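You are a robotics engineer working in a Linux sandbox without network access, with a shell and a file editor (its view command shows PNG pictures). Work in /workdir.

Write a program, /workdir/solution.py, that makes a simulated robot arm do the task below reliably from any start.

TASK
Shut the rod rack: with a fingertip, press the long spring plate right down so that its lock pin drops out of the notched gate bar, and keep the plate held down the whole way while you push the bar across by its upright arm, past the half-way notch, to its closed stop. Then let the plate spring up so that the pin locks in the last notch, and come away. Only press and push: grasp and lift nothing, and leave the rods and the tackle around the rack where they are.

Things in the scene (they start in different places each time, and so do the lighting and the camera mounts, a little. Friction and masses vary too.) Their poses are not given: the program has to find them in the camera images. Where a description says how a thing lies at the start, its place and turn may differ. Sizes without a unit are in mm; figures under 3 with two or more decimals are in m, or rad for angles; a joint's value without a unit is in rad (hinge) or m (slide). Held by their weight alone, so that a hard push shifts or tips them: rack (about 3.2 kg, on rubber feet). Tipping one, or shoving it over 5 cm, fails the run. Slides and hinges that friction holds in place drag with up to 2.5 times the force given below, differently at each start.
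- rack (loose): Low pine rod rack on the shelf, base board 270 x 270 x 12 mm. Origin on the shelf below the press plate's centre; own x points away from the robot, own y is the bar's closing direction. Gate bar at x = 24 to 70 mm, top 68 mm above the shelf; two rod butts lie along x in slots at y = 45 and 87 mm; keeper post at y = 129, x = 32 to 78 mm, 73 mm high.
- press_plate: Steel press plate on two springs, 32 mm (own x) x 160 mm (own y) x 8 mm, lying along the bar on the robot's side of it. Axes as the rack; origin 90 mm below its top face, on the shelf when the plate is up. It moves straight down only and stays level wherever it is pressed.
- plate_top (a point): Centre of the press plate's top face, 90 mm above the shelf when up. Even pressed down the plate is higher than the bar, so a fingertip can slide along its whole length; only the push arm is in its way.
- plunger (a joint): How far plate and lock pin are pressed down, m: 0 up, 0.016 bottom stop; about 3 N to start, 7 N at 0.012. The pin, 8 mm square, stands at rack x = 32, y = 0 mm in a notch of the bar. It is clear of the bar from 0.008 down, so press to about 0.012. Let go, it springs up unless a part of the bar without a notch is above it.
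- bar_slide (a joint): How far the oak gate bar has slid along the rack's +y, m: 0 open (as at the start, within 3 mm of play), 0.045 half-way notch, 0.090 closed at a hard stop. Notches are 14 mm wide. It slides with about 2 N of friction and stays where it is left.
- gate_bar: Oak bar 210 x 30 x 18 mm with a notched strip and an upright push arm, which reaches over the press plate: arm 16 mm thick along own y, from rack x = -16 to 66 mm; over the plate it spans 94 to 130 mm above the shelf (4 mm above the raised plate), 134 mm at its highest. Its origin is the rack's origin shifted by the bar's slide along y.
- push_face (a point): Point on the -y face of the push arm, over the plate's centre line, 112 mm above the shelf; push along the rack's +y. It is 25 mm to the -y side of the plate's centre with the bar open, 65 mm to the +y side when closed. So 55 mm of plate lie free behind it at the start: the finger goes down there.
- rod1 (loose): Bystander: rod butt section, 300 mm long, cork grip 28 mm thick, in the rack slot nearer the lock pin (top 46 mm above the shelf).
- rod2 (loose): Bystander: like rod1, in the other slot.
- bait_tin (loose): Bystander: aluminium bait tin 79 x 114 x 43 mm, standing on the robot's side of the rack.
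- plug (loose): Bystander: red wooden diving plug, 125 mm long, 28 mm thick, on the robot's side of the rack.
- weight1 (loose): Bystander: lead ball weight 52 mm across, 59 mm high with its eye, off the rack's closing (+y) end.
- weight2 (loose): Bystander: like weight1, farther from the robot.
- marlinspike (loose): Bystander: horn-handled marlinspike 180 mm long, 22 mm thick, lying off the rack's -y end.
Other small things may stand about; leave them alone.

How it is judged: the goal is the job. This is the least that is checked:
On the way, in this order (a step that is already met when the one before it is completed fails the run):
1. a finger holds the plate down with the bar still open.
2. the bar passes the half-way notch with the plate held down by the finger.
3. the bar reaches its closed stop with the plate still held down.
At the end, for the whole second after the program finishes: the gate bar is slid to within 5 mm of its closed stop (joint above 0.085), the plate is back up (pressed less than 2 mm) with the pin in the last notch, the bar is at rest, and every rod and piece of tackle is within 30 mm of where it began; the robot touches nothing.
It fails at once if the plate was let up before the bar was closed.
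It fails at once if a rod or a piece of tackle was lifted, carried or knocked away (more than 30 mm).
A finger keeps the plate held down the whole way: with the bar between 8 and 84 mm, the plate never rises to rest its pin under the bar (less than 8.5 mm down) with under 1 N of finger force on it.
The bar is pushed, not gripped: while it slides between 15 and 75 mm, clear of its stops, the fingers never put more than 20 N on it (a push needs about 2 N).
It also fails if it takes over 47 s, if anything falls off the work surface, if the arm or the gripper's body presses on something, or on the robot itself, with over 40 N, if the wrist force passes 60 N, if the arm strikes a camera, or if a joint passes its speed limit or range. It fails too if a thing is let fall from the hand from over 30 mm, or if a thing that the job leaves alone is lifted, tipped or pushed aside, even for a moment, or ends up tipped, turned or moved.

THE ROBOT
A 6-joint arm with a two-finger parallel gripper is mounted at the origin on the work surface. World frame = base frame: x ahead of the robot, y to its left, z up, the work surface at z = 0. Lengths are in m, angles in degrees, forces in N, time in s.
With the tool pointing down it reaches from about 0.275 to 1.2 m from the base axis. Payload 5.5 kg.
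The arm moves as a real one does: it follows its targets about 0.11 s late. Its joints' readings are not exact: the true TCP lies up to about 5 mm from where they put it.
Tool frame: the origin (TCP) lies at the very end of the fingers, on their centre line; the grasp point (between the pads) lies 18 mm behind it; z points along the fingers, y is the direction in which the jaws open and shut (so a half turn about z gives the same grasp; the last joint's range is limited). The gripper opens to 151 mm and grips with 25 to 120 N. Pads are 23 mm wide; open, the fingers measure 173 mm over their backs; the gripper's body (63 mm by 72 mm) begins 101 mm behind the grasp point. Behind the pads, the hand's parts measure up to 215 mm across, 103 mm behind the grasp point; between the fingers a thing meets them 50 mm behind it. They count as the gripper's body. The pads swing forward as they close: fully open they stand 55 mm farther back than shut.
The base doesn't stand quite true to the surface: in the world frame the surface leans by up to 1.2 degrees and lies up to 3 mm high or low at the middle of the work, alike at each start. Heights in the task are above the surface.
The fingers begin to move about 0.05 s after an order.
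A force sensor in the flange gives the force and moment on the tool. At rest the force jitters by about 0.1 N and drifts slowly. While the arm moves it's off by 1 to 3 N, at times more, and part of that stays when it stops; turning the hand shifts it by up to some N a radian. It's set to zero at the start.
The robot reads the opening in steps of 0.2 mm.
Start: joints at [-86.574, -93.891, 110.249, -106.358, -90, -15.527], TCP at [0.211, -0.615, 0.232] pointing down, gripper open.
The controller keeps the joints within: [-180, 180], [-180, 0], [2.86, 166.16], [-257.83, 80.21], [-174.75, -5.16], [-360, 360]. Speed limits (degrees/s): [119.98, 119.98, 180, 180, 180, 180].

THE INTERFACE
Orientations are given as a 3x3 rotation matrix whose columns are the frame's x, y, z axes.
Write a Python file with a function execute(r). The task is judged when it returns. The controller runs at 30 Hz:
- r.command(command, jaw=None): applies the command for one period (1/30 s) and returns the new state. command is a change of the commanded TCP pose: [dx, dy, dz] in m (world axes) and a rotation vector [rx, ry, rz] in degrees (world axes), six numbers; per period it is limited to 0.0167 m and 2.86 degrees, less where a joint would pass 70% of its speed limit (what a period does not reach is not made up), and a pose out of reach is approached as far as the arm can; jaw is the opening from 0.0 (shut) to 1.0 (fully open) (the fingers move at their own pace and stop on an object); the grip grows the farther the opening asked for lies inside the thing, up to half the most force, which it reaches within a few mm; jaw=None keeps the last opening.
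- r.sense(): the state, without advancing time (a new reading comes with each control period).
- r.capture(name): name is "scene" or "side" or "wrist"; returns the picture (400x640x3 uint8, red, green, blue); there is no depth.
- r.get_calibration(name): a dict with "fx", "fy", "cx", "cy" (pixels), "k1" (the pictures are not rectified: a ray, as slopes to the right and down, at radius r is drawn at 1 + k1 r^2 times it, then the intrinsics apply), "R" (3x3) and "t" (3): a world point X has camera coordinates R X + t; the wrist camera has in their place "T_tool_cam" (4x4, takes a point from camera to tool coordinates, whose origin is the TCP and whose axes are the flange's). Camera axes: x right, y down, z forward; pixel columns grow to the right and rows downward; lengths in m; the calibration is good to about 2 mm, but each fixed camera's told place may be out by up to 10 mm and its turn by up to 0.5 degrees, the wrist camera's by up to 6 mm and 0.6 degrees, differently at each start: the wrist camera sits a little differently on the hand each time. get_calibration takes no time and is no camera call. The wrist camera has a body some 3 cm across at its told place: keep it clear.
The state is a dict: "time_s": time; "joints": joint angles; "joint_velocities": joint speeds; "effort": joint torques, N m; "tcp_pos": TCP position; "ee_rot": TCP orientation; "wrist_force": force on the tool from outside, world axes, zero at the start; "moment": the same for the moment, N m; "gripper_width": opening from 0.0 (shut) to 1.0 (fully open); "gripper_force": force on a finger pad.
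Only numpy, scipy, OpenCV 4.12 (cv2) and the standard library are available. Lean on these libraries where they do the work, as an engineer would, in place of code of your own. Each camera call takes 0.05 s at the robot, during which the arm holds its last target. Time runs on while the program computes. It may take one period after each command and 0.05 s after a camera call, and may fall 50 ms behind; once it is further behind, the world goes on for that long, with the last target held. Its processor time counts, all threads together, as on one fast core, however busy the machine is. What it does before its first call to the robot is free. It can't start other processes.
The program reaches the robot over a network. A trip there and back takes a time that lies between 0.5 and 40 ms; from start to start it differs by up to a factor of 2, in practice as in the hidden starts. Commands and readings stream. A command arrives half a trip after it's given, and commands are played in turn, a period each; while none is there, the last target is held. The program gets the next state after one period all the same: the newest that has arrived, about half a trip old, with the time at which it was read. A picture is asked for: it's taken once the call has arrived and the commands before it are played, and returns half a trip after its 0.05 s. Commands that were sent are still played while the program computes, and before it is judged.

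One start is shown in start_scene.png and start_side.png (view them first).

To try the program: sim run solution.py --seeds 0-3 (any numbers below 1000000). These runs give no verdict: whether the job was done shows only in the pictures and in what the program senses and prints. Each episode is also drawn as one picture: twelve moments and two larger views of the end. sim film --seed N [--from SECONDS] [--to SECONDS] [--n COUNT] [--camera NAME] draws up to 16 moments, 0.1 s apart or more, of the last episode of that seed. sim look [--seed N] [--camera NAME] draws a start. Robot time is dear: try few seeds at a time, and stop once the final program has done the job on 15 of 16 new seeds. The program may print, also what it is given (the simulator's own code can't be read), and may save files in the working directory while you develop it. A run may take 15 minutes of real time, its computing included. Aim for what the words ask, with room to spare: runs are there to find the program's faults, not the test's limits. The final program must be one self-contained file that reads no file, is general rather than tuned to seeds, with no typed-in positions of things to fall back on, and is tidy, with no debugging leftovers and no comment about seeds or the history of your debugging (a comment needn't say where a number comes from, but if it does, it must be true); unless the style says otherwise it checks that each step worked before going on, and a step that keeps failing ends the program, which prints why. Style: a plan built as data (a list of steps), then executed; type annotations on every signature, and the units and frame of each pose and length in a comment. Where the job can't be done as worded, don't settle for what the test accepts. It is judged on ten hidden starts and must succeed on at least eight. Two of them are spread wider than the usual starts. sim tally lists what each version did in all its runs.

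View /workdir/start_scene.png

View /workdir/start_side.png

```bash
cd /workdir; ls -la; sim --help; sim run --help; sim look --help; sim film --help; nproc; python3 -V
```

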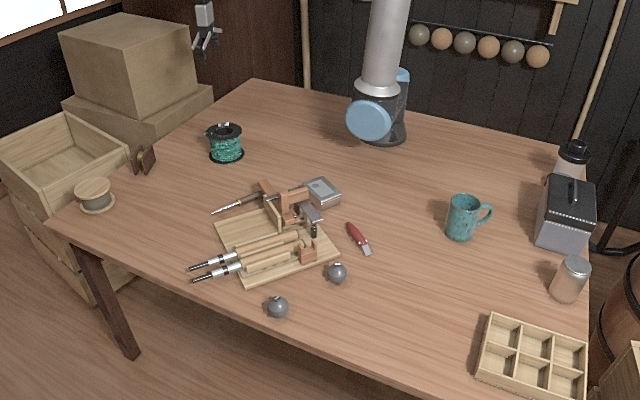

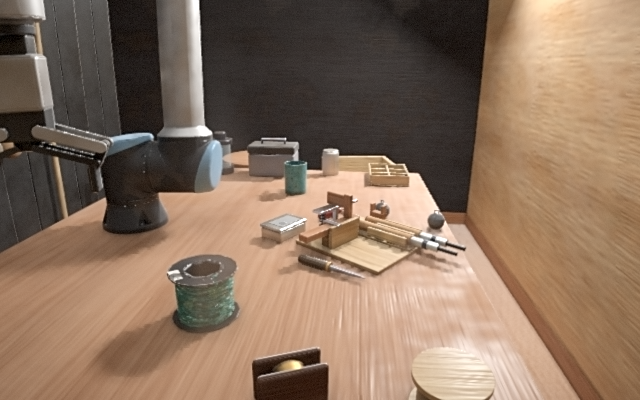

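```text
total 756
drwxr-xr-x  3 agent agent   4096 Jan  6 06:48 .
drwxr-xr-x 23 root  root    4096 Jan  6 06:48 ..
drwxr-xr-x  2 agent agent   4096 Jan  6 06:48 pics
-rw-r--r--  1 agent agent 407545 Jan  1  1970 start_scene.png
-rw-r--r--  1 agent agent 349023 Jan  1  1970 start_side.png
usage: sim [-h] {run,look,film,tally} ...

positional arguments:
  {run,look,film,tally}

options:
  -h, --help            show this help message and exit
usage: sim run [-h] [--seeds SEEDS] [--film] program

positional arguments:
  program

options:
  -h, --help     show this help message and exit
  --seeds SEEDS
  --film
usage: sim look [-h] [--seed SEED] [--camera CAMERA]

options:
  -h, --help       show this help message and exit
  --seed SEED
  --camera CAMERA
usage: sim film [-h] [--seed SEED] [--from START] [--to STOP] [--n N]
                [--camera CAMERA]

options:
  -h, --help       show this help message and exit
  --seed SEED
  --from START
  --to STOP
  --n N
  --camera CAMERA
4
Python 3.13.15
```

```bash
cd /workdir; for s in 1 2 3; do sim look --seed $s; done; sim look --seed 1 --camera wrist; ls pics; python3 -c "import cv2,scipy,numpy;print(cv2.__version__,scipy.__version__,numpy.__version__)"; pip list 2>/dev/null
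```

```text
picture: /workdir/pics/look_1.png
picture: /workdir/pics/look_2.png
picture: /workdir/pics/look_3.png
picture: /workdir/pics/look_4.png
look_1.png
look_2.png
look_3.png
look_4.png
4.12.0 1.16.1 2.3.5
```

View /workdir/pics/look_1.png

View /workdir/pics/look_2.png

View /workdir/pics/look_3.png

View /workdir/pics/look_4.png

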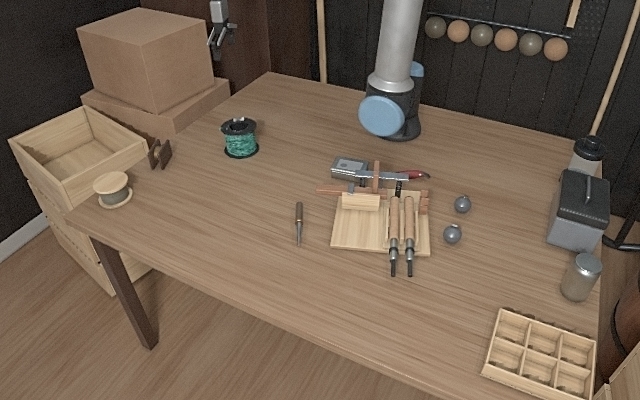

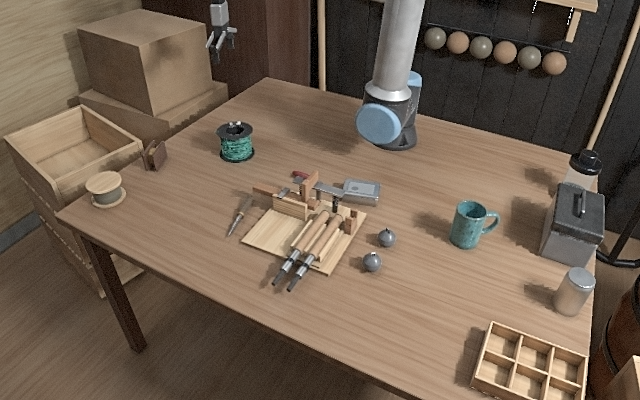

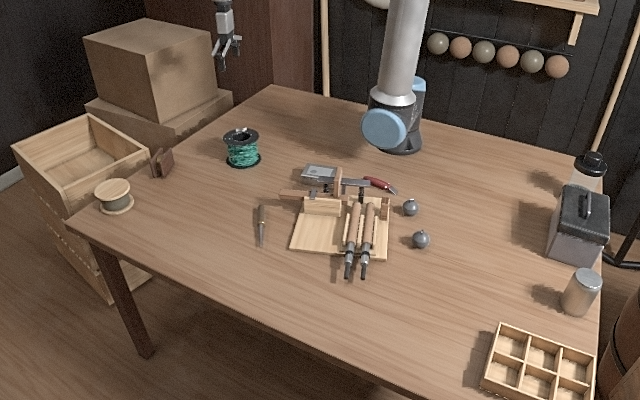

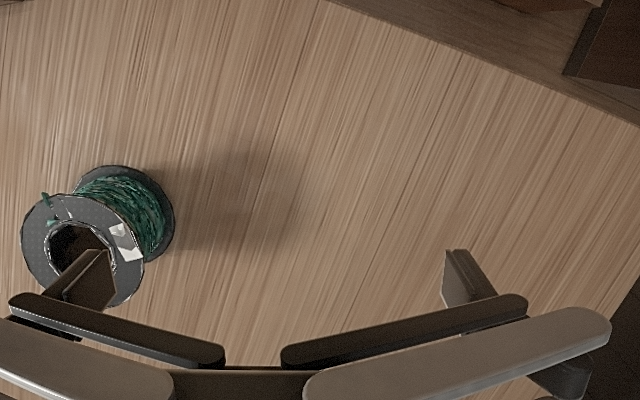

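```bash
cd /workdir; mkdir -p dev data; cat > dev/cal.py <<'E'
import numpy as np, cv2, pickle
def execute(r):
    np.set_printoptions(precision=4,suppress=True)
    print(r.sense())
    for n in ("scene","side","wrist"):
        print(n,r.get_calibration(n))
    pickle.dump({n:(r.capture(n),r.get_calibration(n)) for n in ("scene","side","wrist")},open("data/cal.pkl","wb"))
E
sim run dev/cal.py --seeds 0; ls . data pics
```

```text
seed 0: ran (1.47 s)
  peaks (forces smoothed over 0.04 s; joint_speed as a share of its limit): {'wrist_N': 0.04, 'joint_speed': 0.0}
  printed:
    {'time_s': 0.0, 'joints': array([ -86.5741,  -93.8907,  110.2489, -106.3581,  -90.0001,  -15.5277]), 'joint_velocities': array([ 0.0795, -0.0587, -0.1522, -0.0996, -0.1131, -0.0009]), 'effort': array([  0.5046, -40.5275, -47.1364,  -4.5211,   0.0428,   0.0062]), 'tcp_pos': array([ 0.2111, -0.6148,  0.232 ]), 'ee_rot': array([[ 0.3248, -0.9458, -0.    ],
           [-0.9458, -0.3248,  0.    ],
           [-0.    ,  0.    , -1.    ]]), 'wrist_force': array([0., 0., 0.]), 'moment': array([-0.0001, -0.0009,  0.0005]), 'gripper_force': 0.0, 'gripper_width': 0.9994827586206897}
    scene {'fx': 441.1328102566703, 'fy': 441.1328102566703, 'cx': 314.80925001891785, 'cy': 198.38795874758418, 'k1': -0.11907589821735515, 'R': array([[-0.4486,  0.8936,  0.0131],
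           [ 0.543 ,  0.2842, -0.7902],
           [-0.7098, -0.3474, -0.6127]]), 't': array([ 0.2852, -0.2351,  1.7124])}
    side {'fx': 416.39570670357455, 'fy': 416.39570670357455, 'cx': 324.31641475834994, 'cy': 195.5030575653912, 'k1': -0.07610477414023396, 'R': array([[ 0.9985,  0.0485, -0.0264],
           [-0.0097, -0.3154, -0.9489],
           [-0.0544,  0.9477, -0.3144]]), 't': array([-0.5842,  0.0832,  1.2403])}
    wrist {'fx': 426.5453266123669, 'fy': 426.5453266123669, 'cx': 319.5940055759002, 'cy': 197.34417803018889, 'k1': -0.09685185403817252, 'T_tool_cam': array([[ 0.0005, -0.935 , -0.3546,  0.0963],
           [ 1.    ,  0.0003,  0.0006,  0.0165],
           [-0.0004, -0.3546,  0.935 , -0.2231],
           [ 0.    ,  0.    ,  0.    ,  1.    ]])}
1 run
.:
data
dev
pics
start_scene.png
start_side.png

data:
cal.pkl

pics:
look_1.png
look_2.png
look_3.png
look_4.png
```

```bash
cd /workdir; cat > dev/bp.py <<'E'
import pickle,numpy as np
d=pickle.load(open('data/cal.pkl','rb'))
c=d['scene'][1]
def bp(u,v,z):
    p=np.array([(u-c['cx'])/c['fx'],(v-c['cy'])/c['fy']]);q=p.copy()
    for _ in range(9): q=p/(1+c['k1']*q@q)
    ray=c['R'].T@np.r_[q,1];o=-c['R'].T@c['t']
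    return o+ray*(z-o[2])/ray[2]
print(-c['R'].T@c['t'])
for p in [(214,222),(246,287),(340,254)]: print(bp(*p,0.012))
print(bp(305,205,0.09))
s=d['side'][1];print(-s['R'].T@s['t'])
E
python3 dev/bp.py
cat > dev/survey.py <<'E'
import numpy as np, cv2, pickle, time
from scipy.spatial.transform import Rotation as Ro
def down(yaw):
    c,s=np.cos(np.radians(yaw)),np.sin(np.radians(yaw))
    return np.array([[c,s,0],[s,-c,0],[0,0,-1.]])
def execute(r):
    s=r.sense(); P=s['tcp_pos'].copy(); R=s['ee_rot'].copy()
    out=[]
    def go(p,Rt,T):
        nonlocal P,R
        n=int(T*30); dp=np.array(p)-P; rv=Ro.from_matrix(Rt@R.T).as_rotvec(degrees=True)
        u=np.linspace(0,1,n+1); u=np.diff(u**3*(10-15*u+6*u*u))
        for k in u: r.command(np.r_[dp*k,rv*k],jaw=0.0)
        P=np.array(p);R=Rt
        for _ in range(12): s=r.command(np.zeros(6))
        print(np.round(s['tcp_pos']-P,4),np.round(s['joints']),s['wrist_force'].round(2),s['time_s'])
    def snap(n):
        out.append((n,r.capture(n),r.get_calibration(n),r.sense()))
    snap('scene');snap('side')
    go([0.25,-0.6,0.33],R,0.8)
    go([0.62,-0.05,0.33],down(0),3); snap('wrist');snap('scene')
    go([0.62,-0.05,0.2],down(0),1.2); snap('wrist')
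    go([0.62,-0.05,0.2],down(-90),2.2); snap('wrist');snap('scene');snap('side')
    go([0.62,-0.05,0.2],down(90),4); snap('wrist');snap('side')
    pickle.dump(out,open("data/survey_%d.pkl"%(time.time()*10),"wb"))
E
sim run dev/survey.py --seeds 0-1; ls data pics
```

```text
[1.47116214 0.40684107 0.85970915]
[ 0.72766024 -0.28553696  0.012     ]
[ 0.89192904 -0.06405292  0.012     ]
[0.67692488 0.09677833 0.012     ]
[ 0.61907075 -0.04033983  0.09      ]
[ 0.65155212 -1.12083628  0.45348929]
seed 0: ran (15.07 s)
  peaks (forces smoothed over 0.04 s; joint_speed as a share of its limit): {'wrist_N': 1.66, 'joint_speed': 0.47}
  printed:
    [ 0. -0.  0.] [-83. -96. 102. -96. -90. -12.] [-0.    0.12 -0.18] 1.3083
    [ 0. -0. -0.] [-21. -99. 104. -96. -90. -21.] [-9.74 -4.56 -0.46] 4.7083
    [-0. -0. -0.] [ -21.  -96.  115. -110.  -90.  -21.] [-9.53 -4.11 -0.29] 6.425
    [ 0. -0.  0.] [ -21.  -96.  115. -110.  -90.   69.] [ 2.49 -0.87  0.09] 9.0833
    [ 0. -0.  0.] [ -21.  -96.  115. -110.  -90. -111.] [ -6.3  -16.37   0.1 ] 13.65
seed 1: ran (15.09 s)
  peaks (forces smoothed over 0.04 s; joint_speed as a share of its limit): {'wrist_N': 1.66, 'joint_speed': 0.47}
  printed:
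    [ 0.  0. -0.] [-83. -96. 102. -96. -90. -12.] [ 0.04 -0.04 -0.02] 1.3167
    [-0.  0. -0.] [-21. -99. 104. -96. -90. -21.] [ 1.71  6.71 -0.33] 4.7167
    [0. 0. 0.] [ -21.  -96.  115. -110.  -90.  -21.] [2.15 7.11 0.24] 6.4333
    [-0.  0. -0.] [ -21.  -96.  115. -110.  -90.   69.] [-1.79 -0.71  0.22] 9.0917
    [-0.  0. -0.] [ -21.  -96.  115. -110.  -90. -111.] [-5.42 10.55  0.49] 13.675
seed 0 drawn, picture: /workdir/pics/film_3_0.png
seed 1 drawn, picture: /workdir/pics/film_3_1.png
2 run
data:
cal.pkl
survey_17992182109.pkl
survey_17992182157.pkl

pics:
film_3_0.png
film_3_1.png
look_1.png
look_2.png
look_3.png
look_4.png
```

```bash
cd /workdir; cat > dev/show.py <<'E'
import pickle,sys,cv2,numpy as np,glob
for j,f in enumerate(sorted(glob.glob('data/survey*'))):
    d=pickle.load(open(f,'rb'))
    w=[cv2.resize(x[1],None,fx=1.5,fy=1.5,interpolation=cv2.INTER_CUBIC) for x in d if x[0]=='wrist']
    cv2.imwrite(f'pics/s{j}.png',np.vstack([np.hstack(w[:2]),np.hstack(w[2:])])[...,::-1])
    print([x[2] for x in d if x[0]=='wrist'][0])
E
python3 dev/show.py
```

View /workdir/pics/s0.png

View /workdir/pics/s1.png

View /workdir/pics/film_3_0.png

```text
{'fx': 426.5453266123669, 'fy': 426.5453266123669, 'cx': 319.5940055759002, 'cy': 197.34417803018889, 'k1': -0.09685185403817252, 'T_tool_cam': array([[ 4.94266063e-04, -9.35025568e-01, -3.54579953e-01,
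         9.62925051e-02],
       [ 9.99999778e-01,  3.03454951e-04,  5.93738631e-04,
         1.65035639e-02],
       [-4.47561758e-04, -3.54580167e-01,  9.35025510e-01,
        -2.23057953e-01],
       [ 0.00000000e+00,  0.00000000e+00,  0.00000000e+00,
         1.00000000e+00]])}
{'fx': 426.5453266123669, 'fy': 426.5453266123669, 'cx': 319.5940055759002, 'cy': 197.34417803018889, 'k1': -0.09685185403817252, 'T_tool_cam': array([[ 4.94266063e-04, -9.35025568e-01, -3.54579953e-01,
         9.62927009e-02],
       [ 9.99999778e-01,  3.03454951e-04,  5.93738631e-04,
         1.65049759e-02],
       [-4.47561758e-04, -3.54580167e-01,  9.35025510e-01,
        -2.23060989e-01],
       [ 0.00000000e+00,  0.00000000e+00,  0.00000000e+00,
         1.00000000e+00]])}
```

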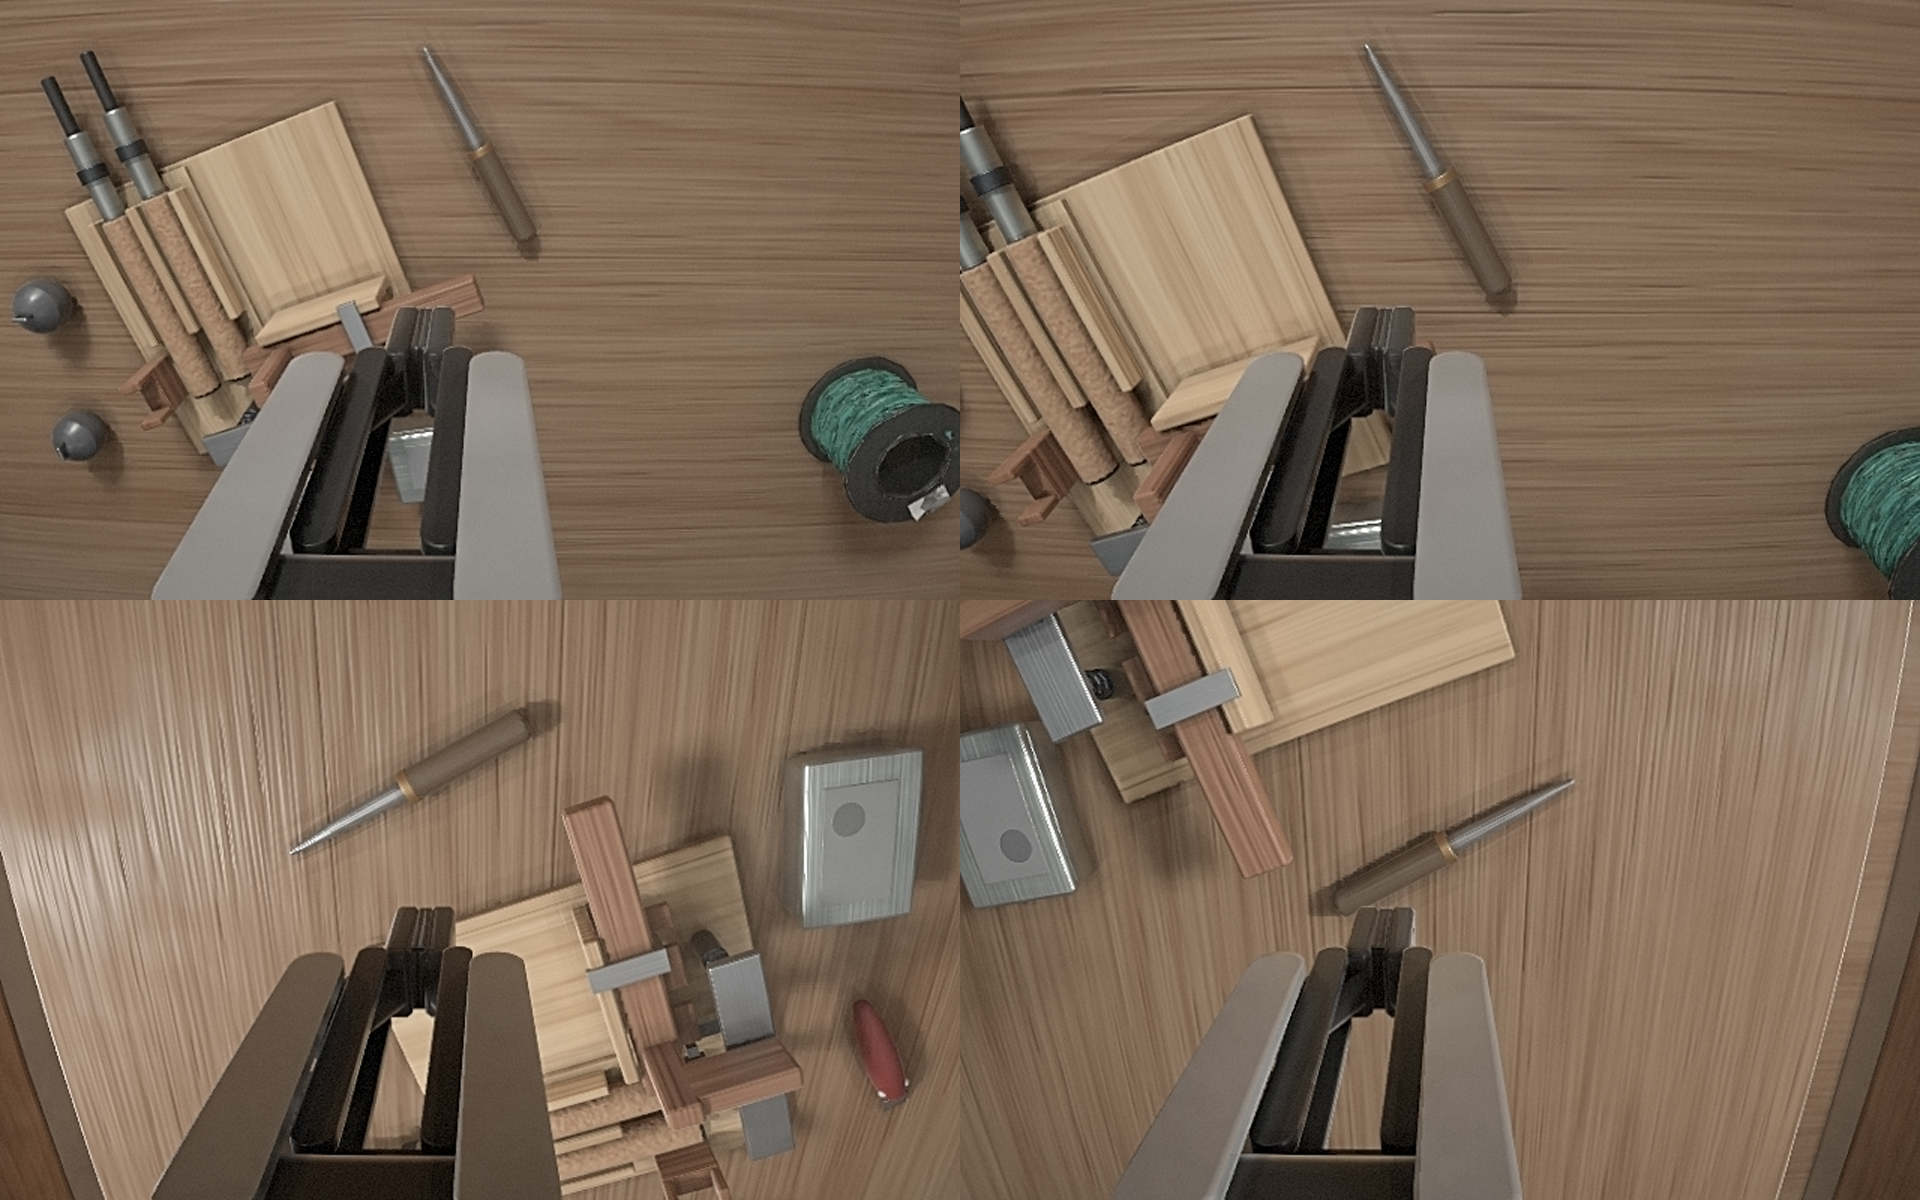

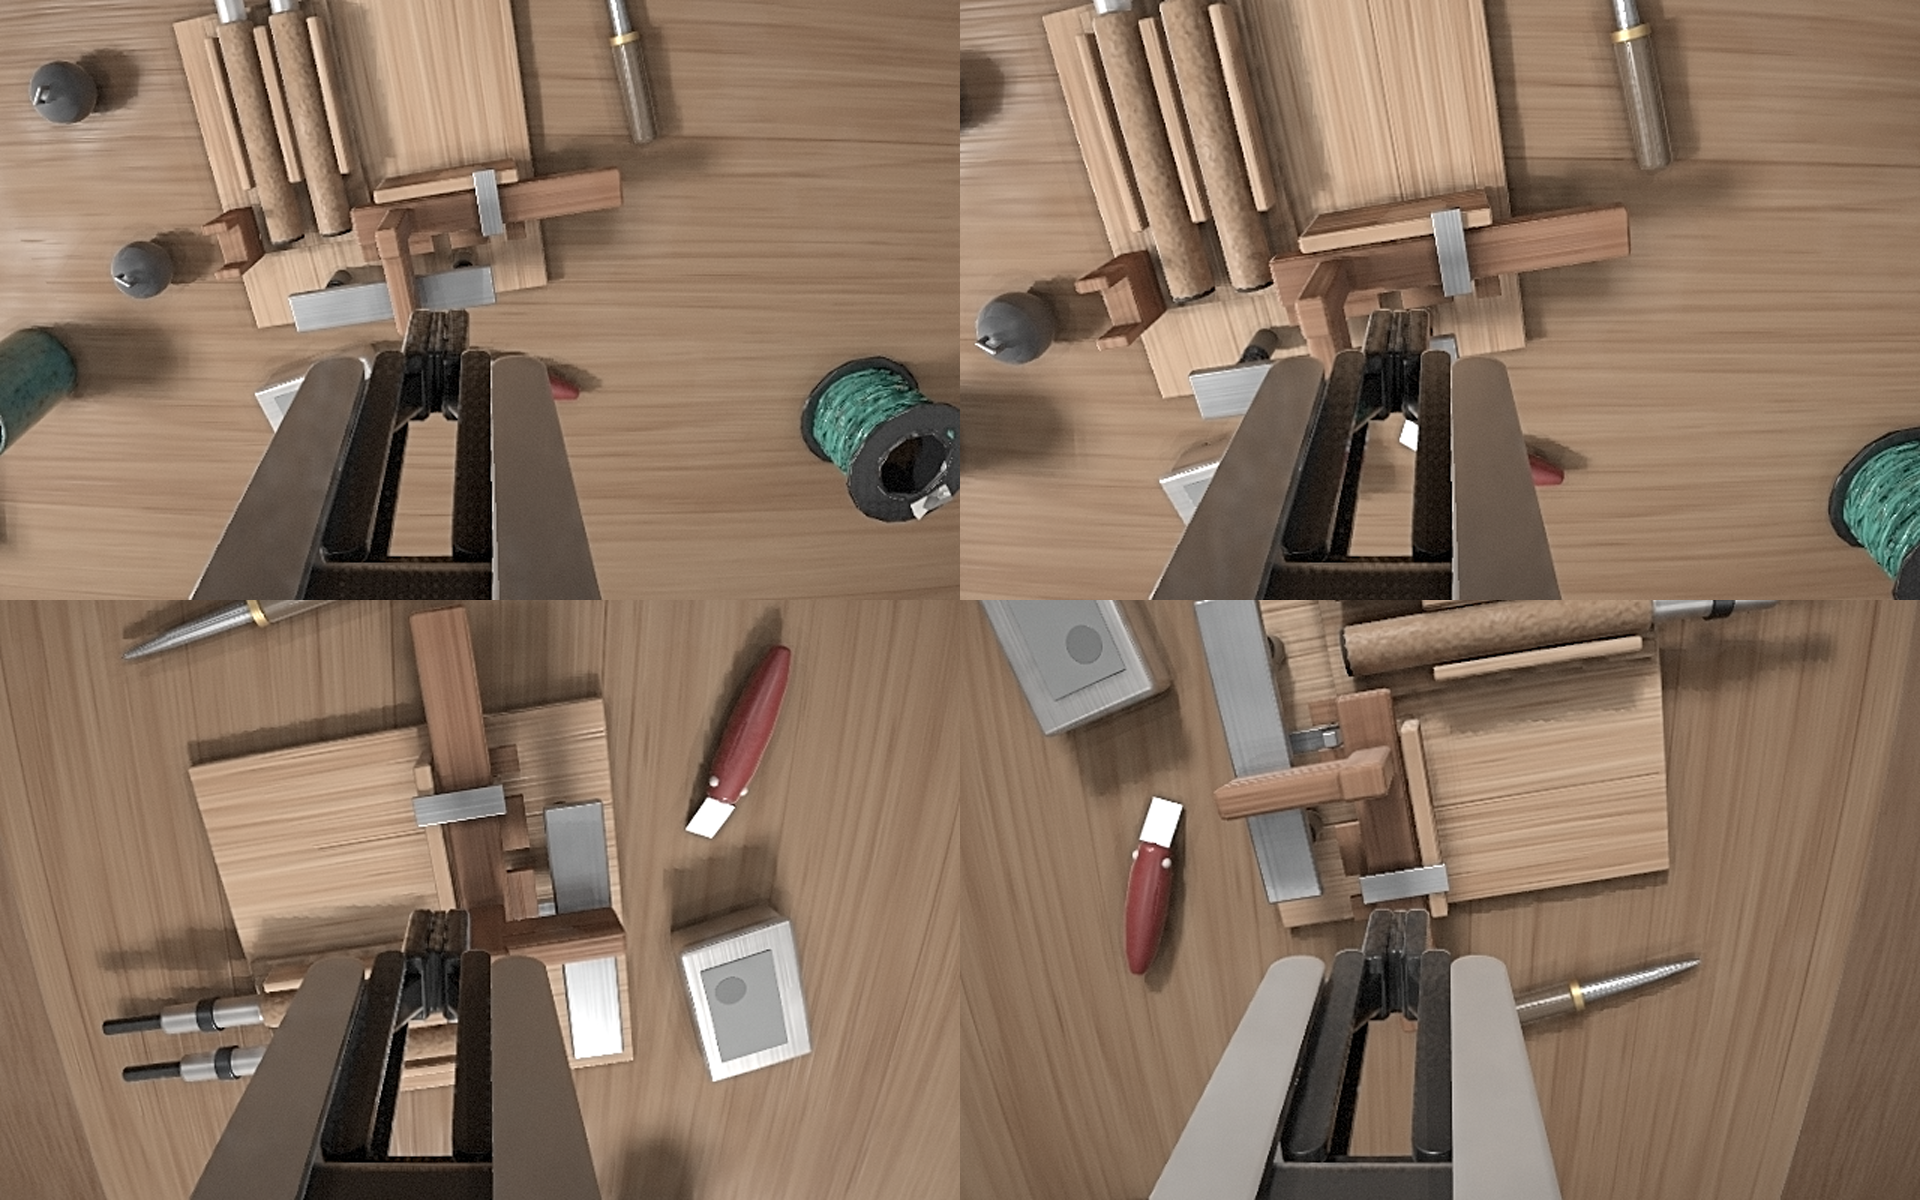

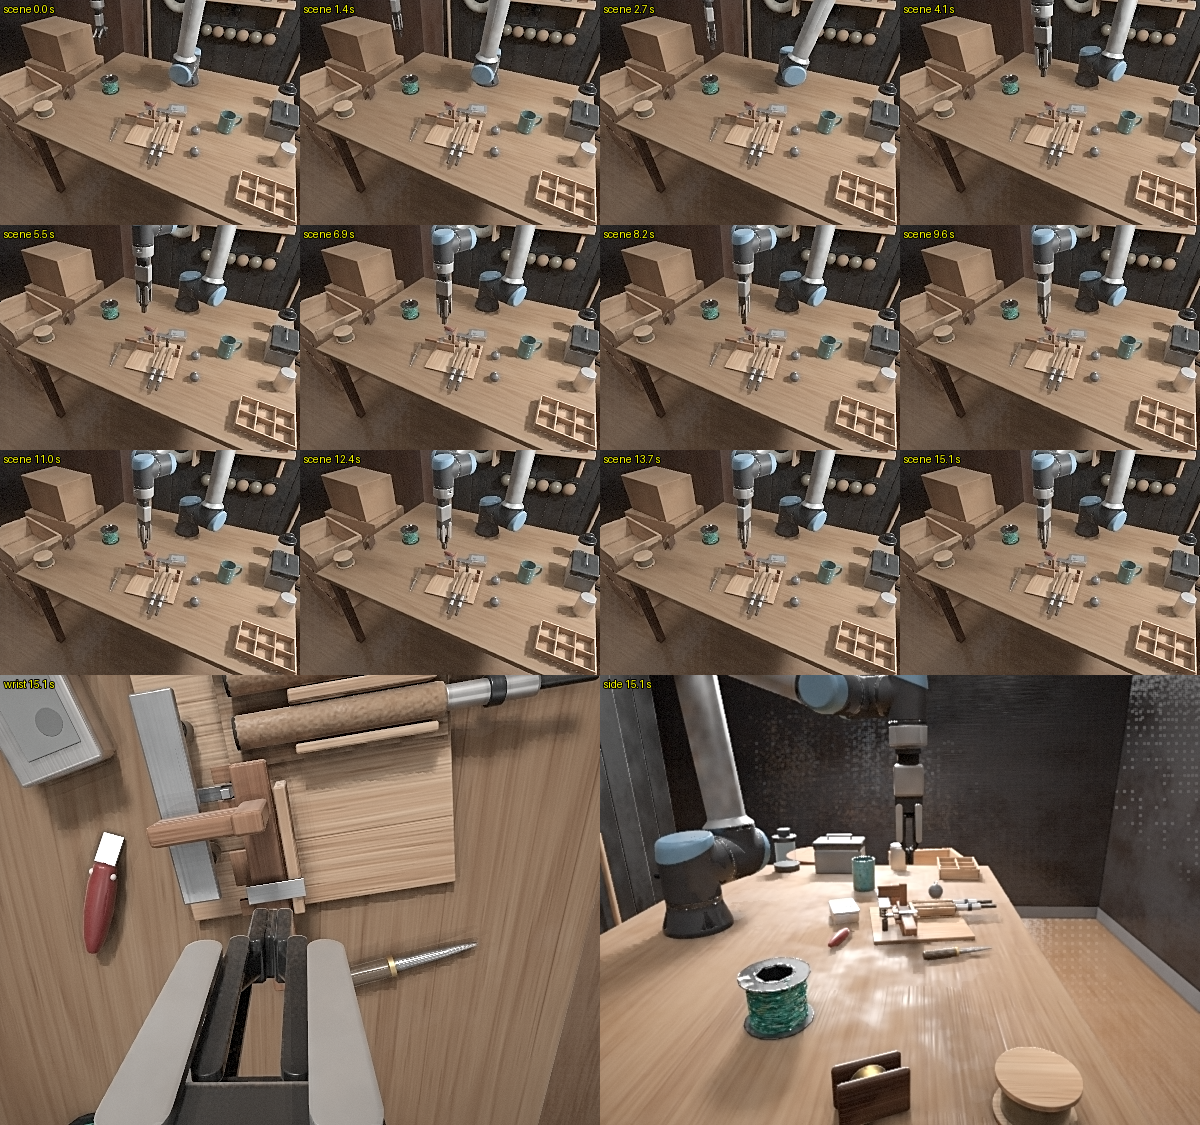

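```bash
cd /workdir; cat > dev/fit0.py <<'E'
import pickle,glob,cv2,numpy as np
from scipy.optimize import least_squares
from scipy.spatial.transform import Rotation as Ro
d=pickle.load(open(sorted(glob.glob('data/survey*'))[1],'rb'))
W=[x for x in d if x[0]=='wrist']
def proj(w,X,e):
    c=w[2];T=np.eye(4);T[:3,:3]=w[3]['ee_rot'];T[:3,3]=w[3]['tcp_pos']
    D=np.eye(4);D[:3,:3]=Ro.from_rotvec(e[:3]).as_matrix();D[:3,3]=e[3:]
    T=T@c['T_tool_cam']@D
    p=(X-T[:3,3])@T[:3,:3];q=p[...,:2]/p[...,2:];q=q*(1+c['k1']*(q*q).sum(-1,keepdims=True))
    return q*c['fx']+[c['cx'],c['cy']]
obs={'p--':[(0,493,303),(2,601,801),(3,1272,902)],'p+-':[(0,491,267),(2,545,806),(3,1322,894)],
'p-+':[(0,296,331),(1,1200,417),(2,622,1053)],'p++':[(0,291,296),(1,1191,374),(2,574,1058)],
'b--':[(0,547,284),(1,1525,346),(2,601,699),(3,1286,926)],'b+-':[(2,189,767),(3,1669,868)],
'b-+':[(0,258,328),(1,1164,397),(2,633,1059)],'b++':[(0,174,21),(1,1043,15)],
's+-':[(0,495,170),(1,1460,208),(2,413,798),(3,1449,890)],'s--':[(0,504,233),(1,1474,293),(2,502,786),(3,1363,902)],
's++':[(0,474,172),(1,1432,211),(2,418,825),(3,1445,865)],'s-+':[(0,483,236),(1,1445,296),(2,505,814),(3,1360,876)],
'bar+-':[(0,619,168),(1,1627,206),(2,411,613)],'bar--':[(0,622,203),(1,1630,252),(2,467,606)]}
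known={'p--':(-16,-80,90),'p+-':(16,-80,90),'p-+':(-16,80,90),'p++':(16,80,90)}
free=[k for k in obs if k not in known]
def pts(p):
    P=dict(known);P.update({k:p[12+3*i:15+3*i] for i,k in enumerate(free)});return P
def w(p,X): return np.array(X)/1000@Ro.from_rotvec(p[:3]).as_matrix().T+p[3:6]
def res(p):
    P=pts(p);r=[]
    for k,o in obs.items():
        for i,u,v in o: r+=list(proj(W[i],w(p,P[k]),p[6:12])-((np.array([u%960,v%600])+.5)/1.5-.5))
        if k[:2] in('b-','b+'): r.append((P[k][2]-12)*.5)
    return np.r_[r,p[6:9]/.008,p[9:12]/.004]
s=least_squares(res,np.r_[0,0,.15,.62,0,0,np.zeros(6+3*len(free))],x_scale='jac')
np.set_printoptions(precision=4,suppress=True)
p=s.x;print(p[:12],np.std(s.fun))
for k,v in pts(p).items():print(k,np.round(v,1))
def rect(i,z):
    x,y=np.meshgrid(np.arange(-50,290,.4),np.arange(160,-200,-.4))
    uv=proj(W[i],w(p,np.dstack([x,y,x*0+z])),p[6:12]).astype('f4')
    im=cv2.remap(W[i][1],uv,None,cv2.INTER_CUBIC)
    for a in range(-40,290,20):
        X=int((a+50)/.4);cv2.putText(im,str(a),(X-10,12),0,.4,(0,0,255))
        for b in range(-180,160,20):
            Y=int((160-b)/.4);cv2.circle(im,(X,Y),1,(0,0,255),-1);cv2.putText(im,str(b),(0,Y+4),0,.4,(0,0,255))
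    cv2.putText(im,f'view{i} z={z}',(600,880),0,.7,(0,255,255));return im
for n,l in enumerate([[(0,68),(1,68),(2,68),(3,68)],[(0,35),(2,35),(2,130),(3,130)]]):
    I=[rect(*a) for a in l];cv2.imwrite(f'pics/r{n}.png',np.vstack([np.hstack(I[:2]),np.hstack(I[2:])])[...,::-1])
E
python3 dev/fit0.py
```

View /workdir/pics/r0.png

View /workdir/pics/r1.png

```text
[ 0.0199  0.0036  0.1439  0.5421  0.0042 -0.0035 -0.0002  0.0034  0.0027
 -0.0023 -0.0055 -0.0021] 0.7336274014044306
p-- [-16 -80  90]
p+- [ 16 -80  90]
p-+ [-16  80  90]
p++ [16 80 90]
b-- [ -33.9 -127.8   13.4]
b+- [ 238.6 -125.3   12. ]
b-+ [-36.5 142.9  11.4]
b++ [235.3 144.5  12.1]
s+- [ 86.3 -93.4  76.9]
s-- [ 35.9 -93.6  78.3]
s++ [ 86.5 -77.7  76.1]
s-+ [ 36.6 -77.2  77.9]
bar+- [  71.6 -189.8   67.5]
bar-- [  42.4 -190.    65.6]
```

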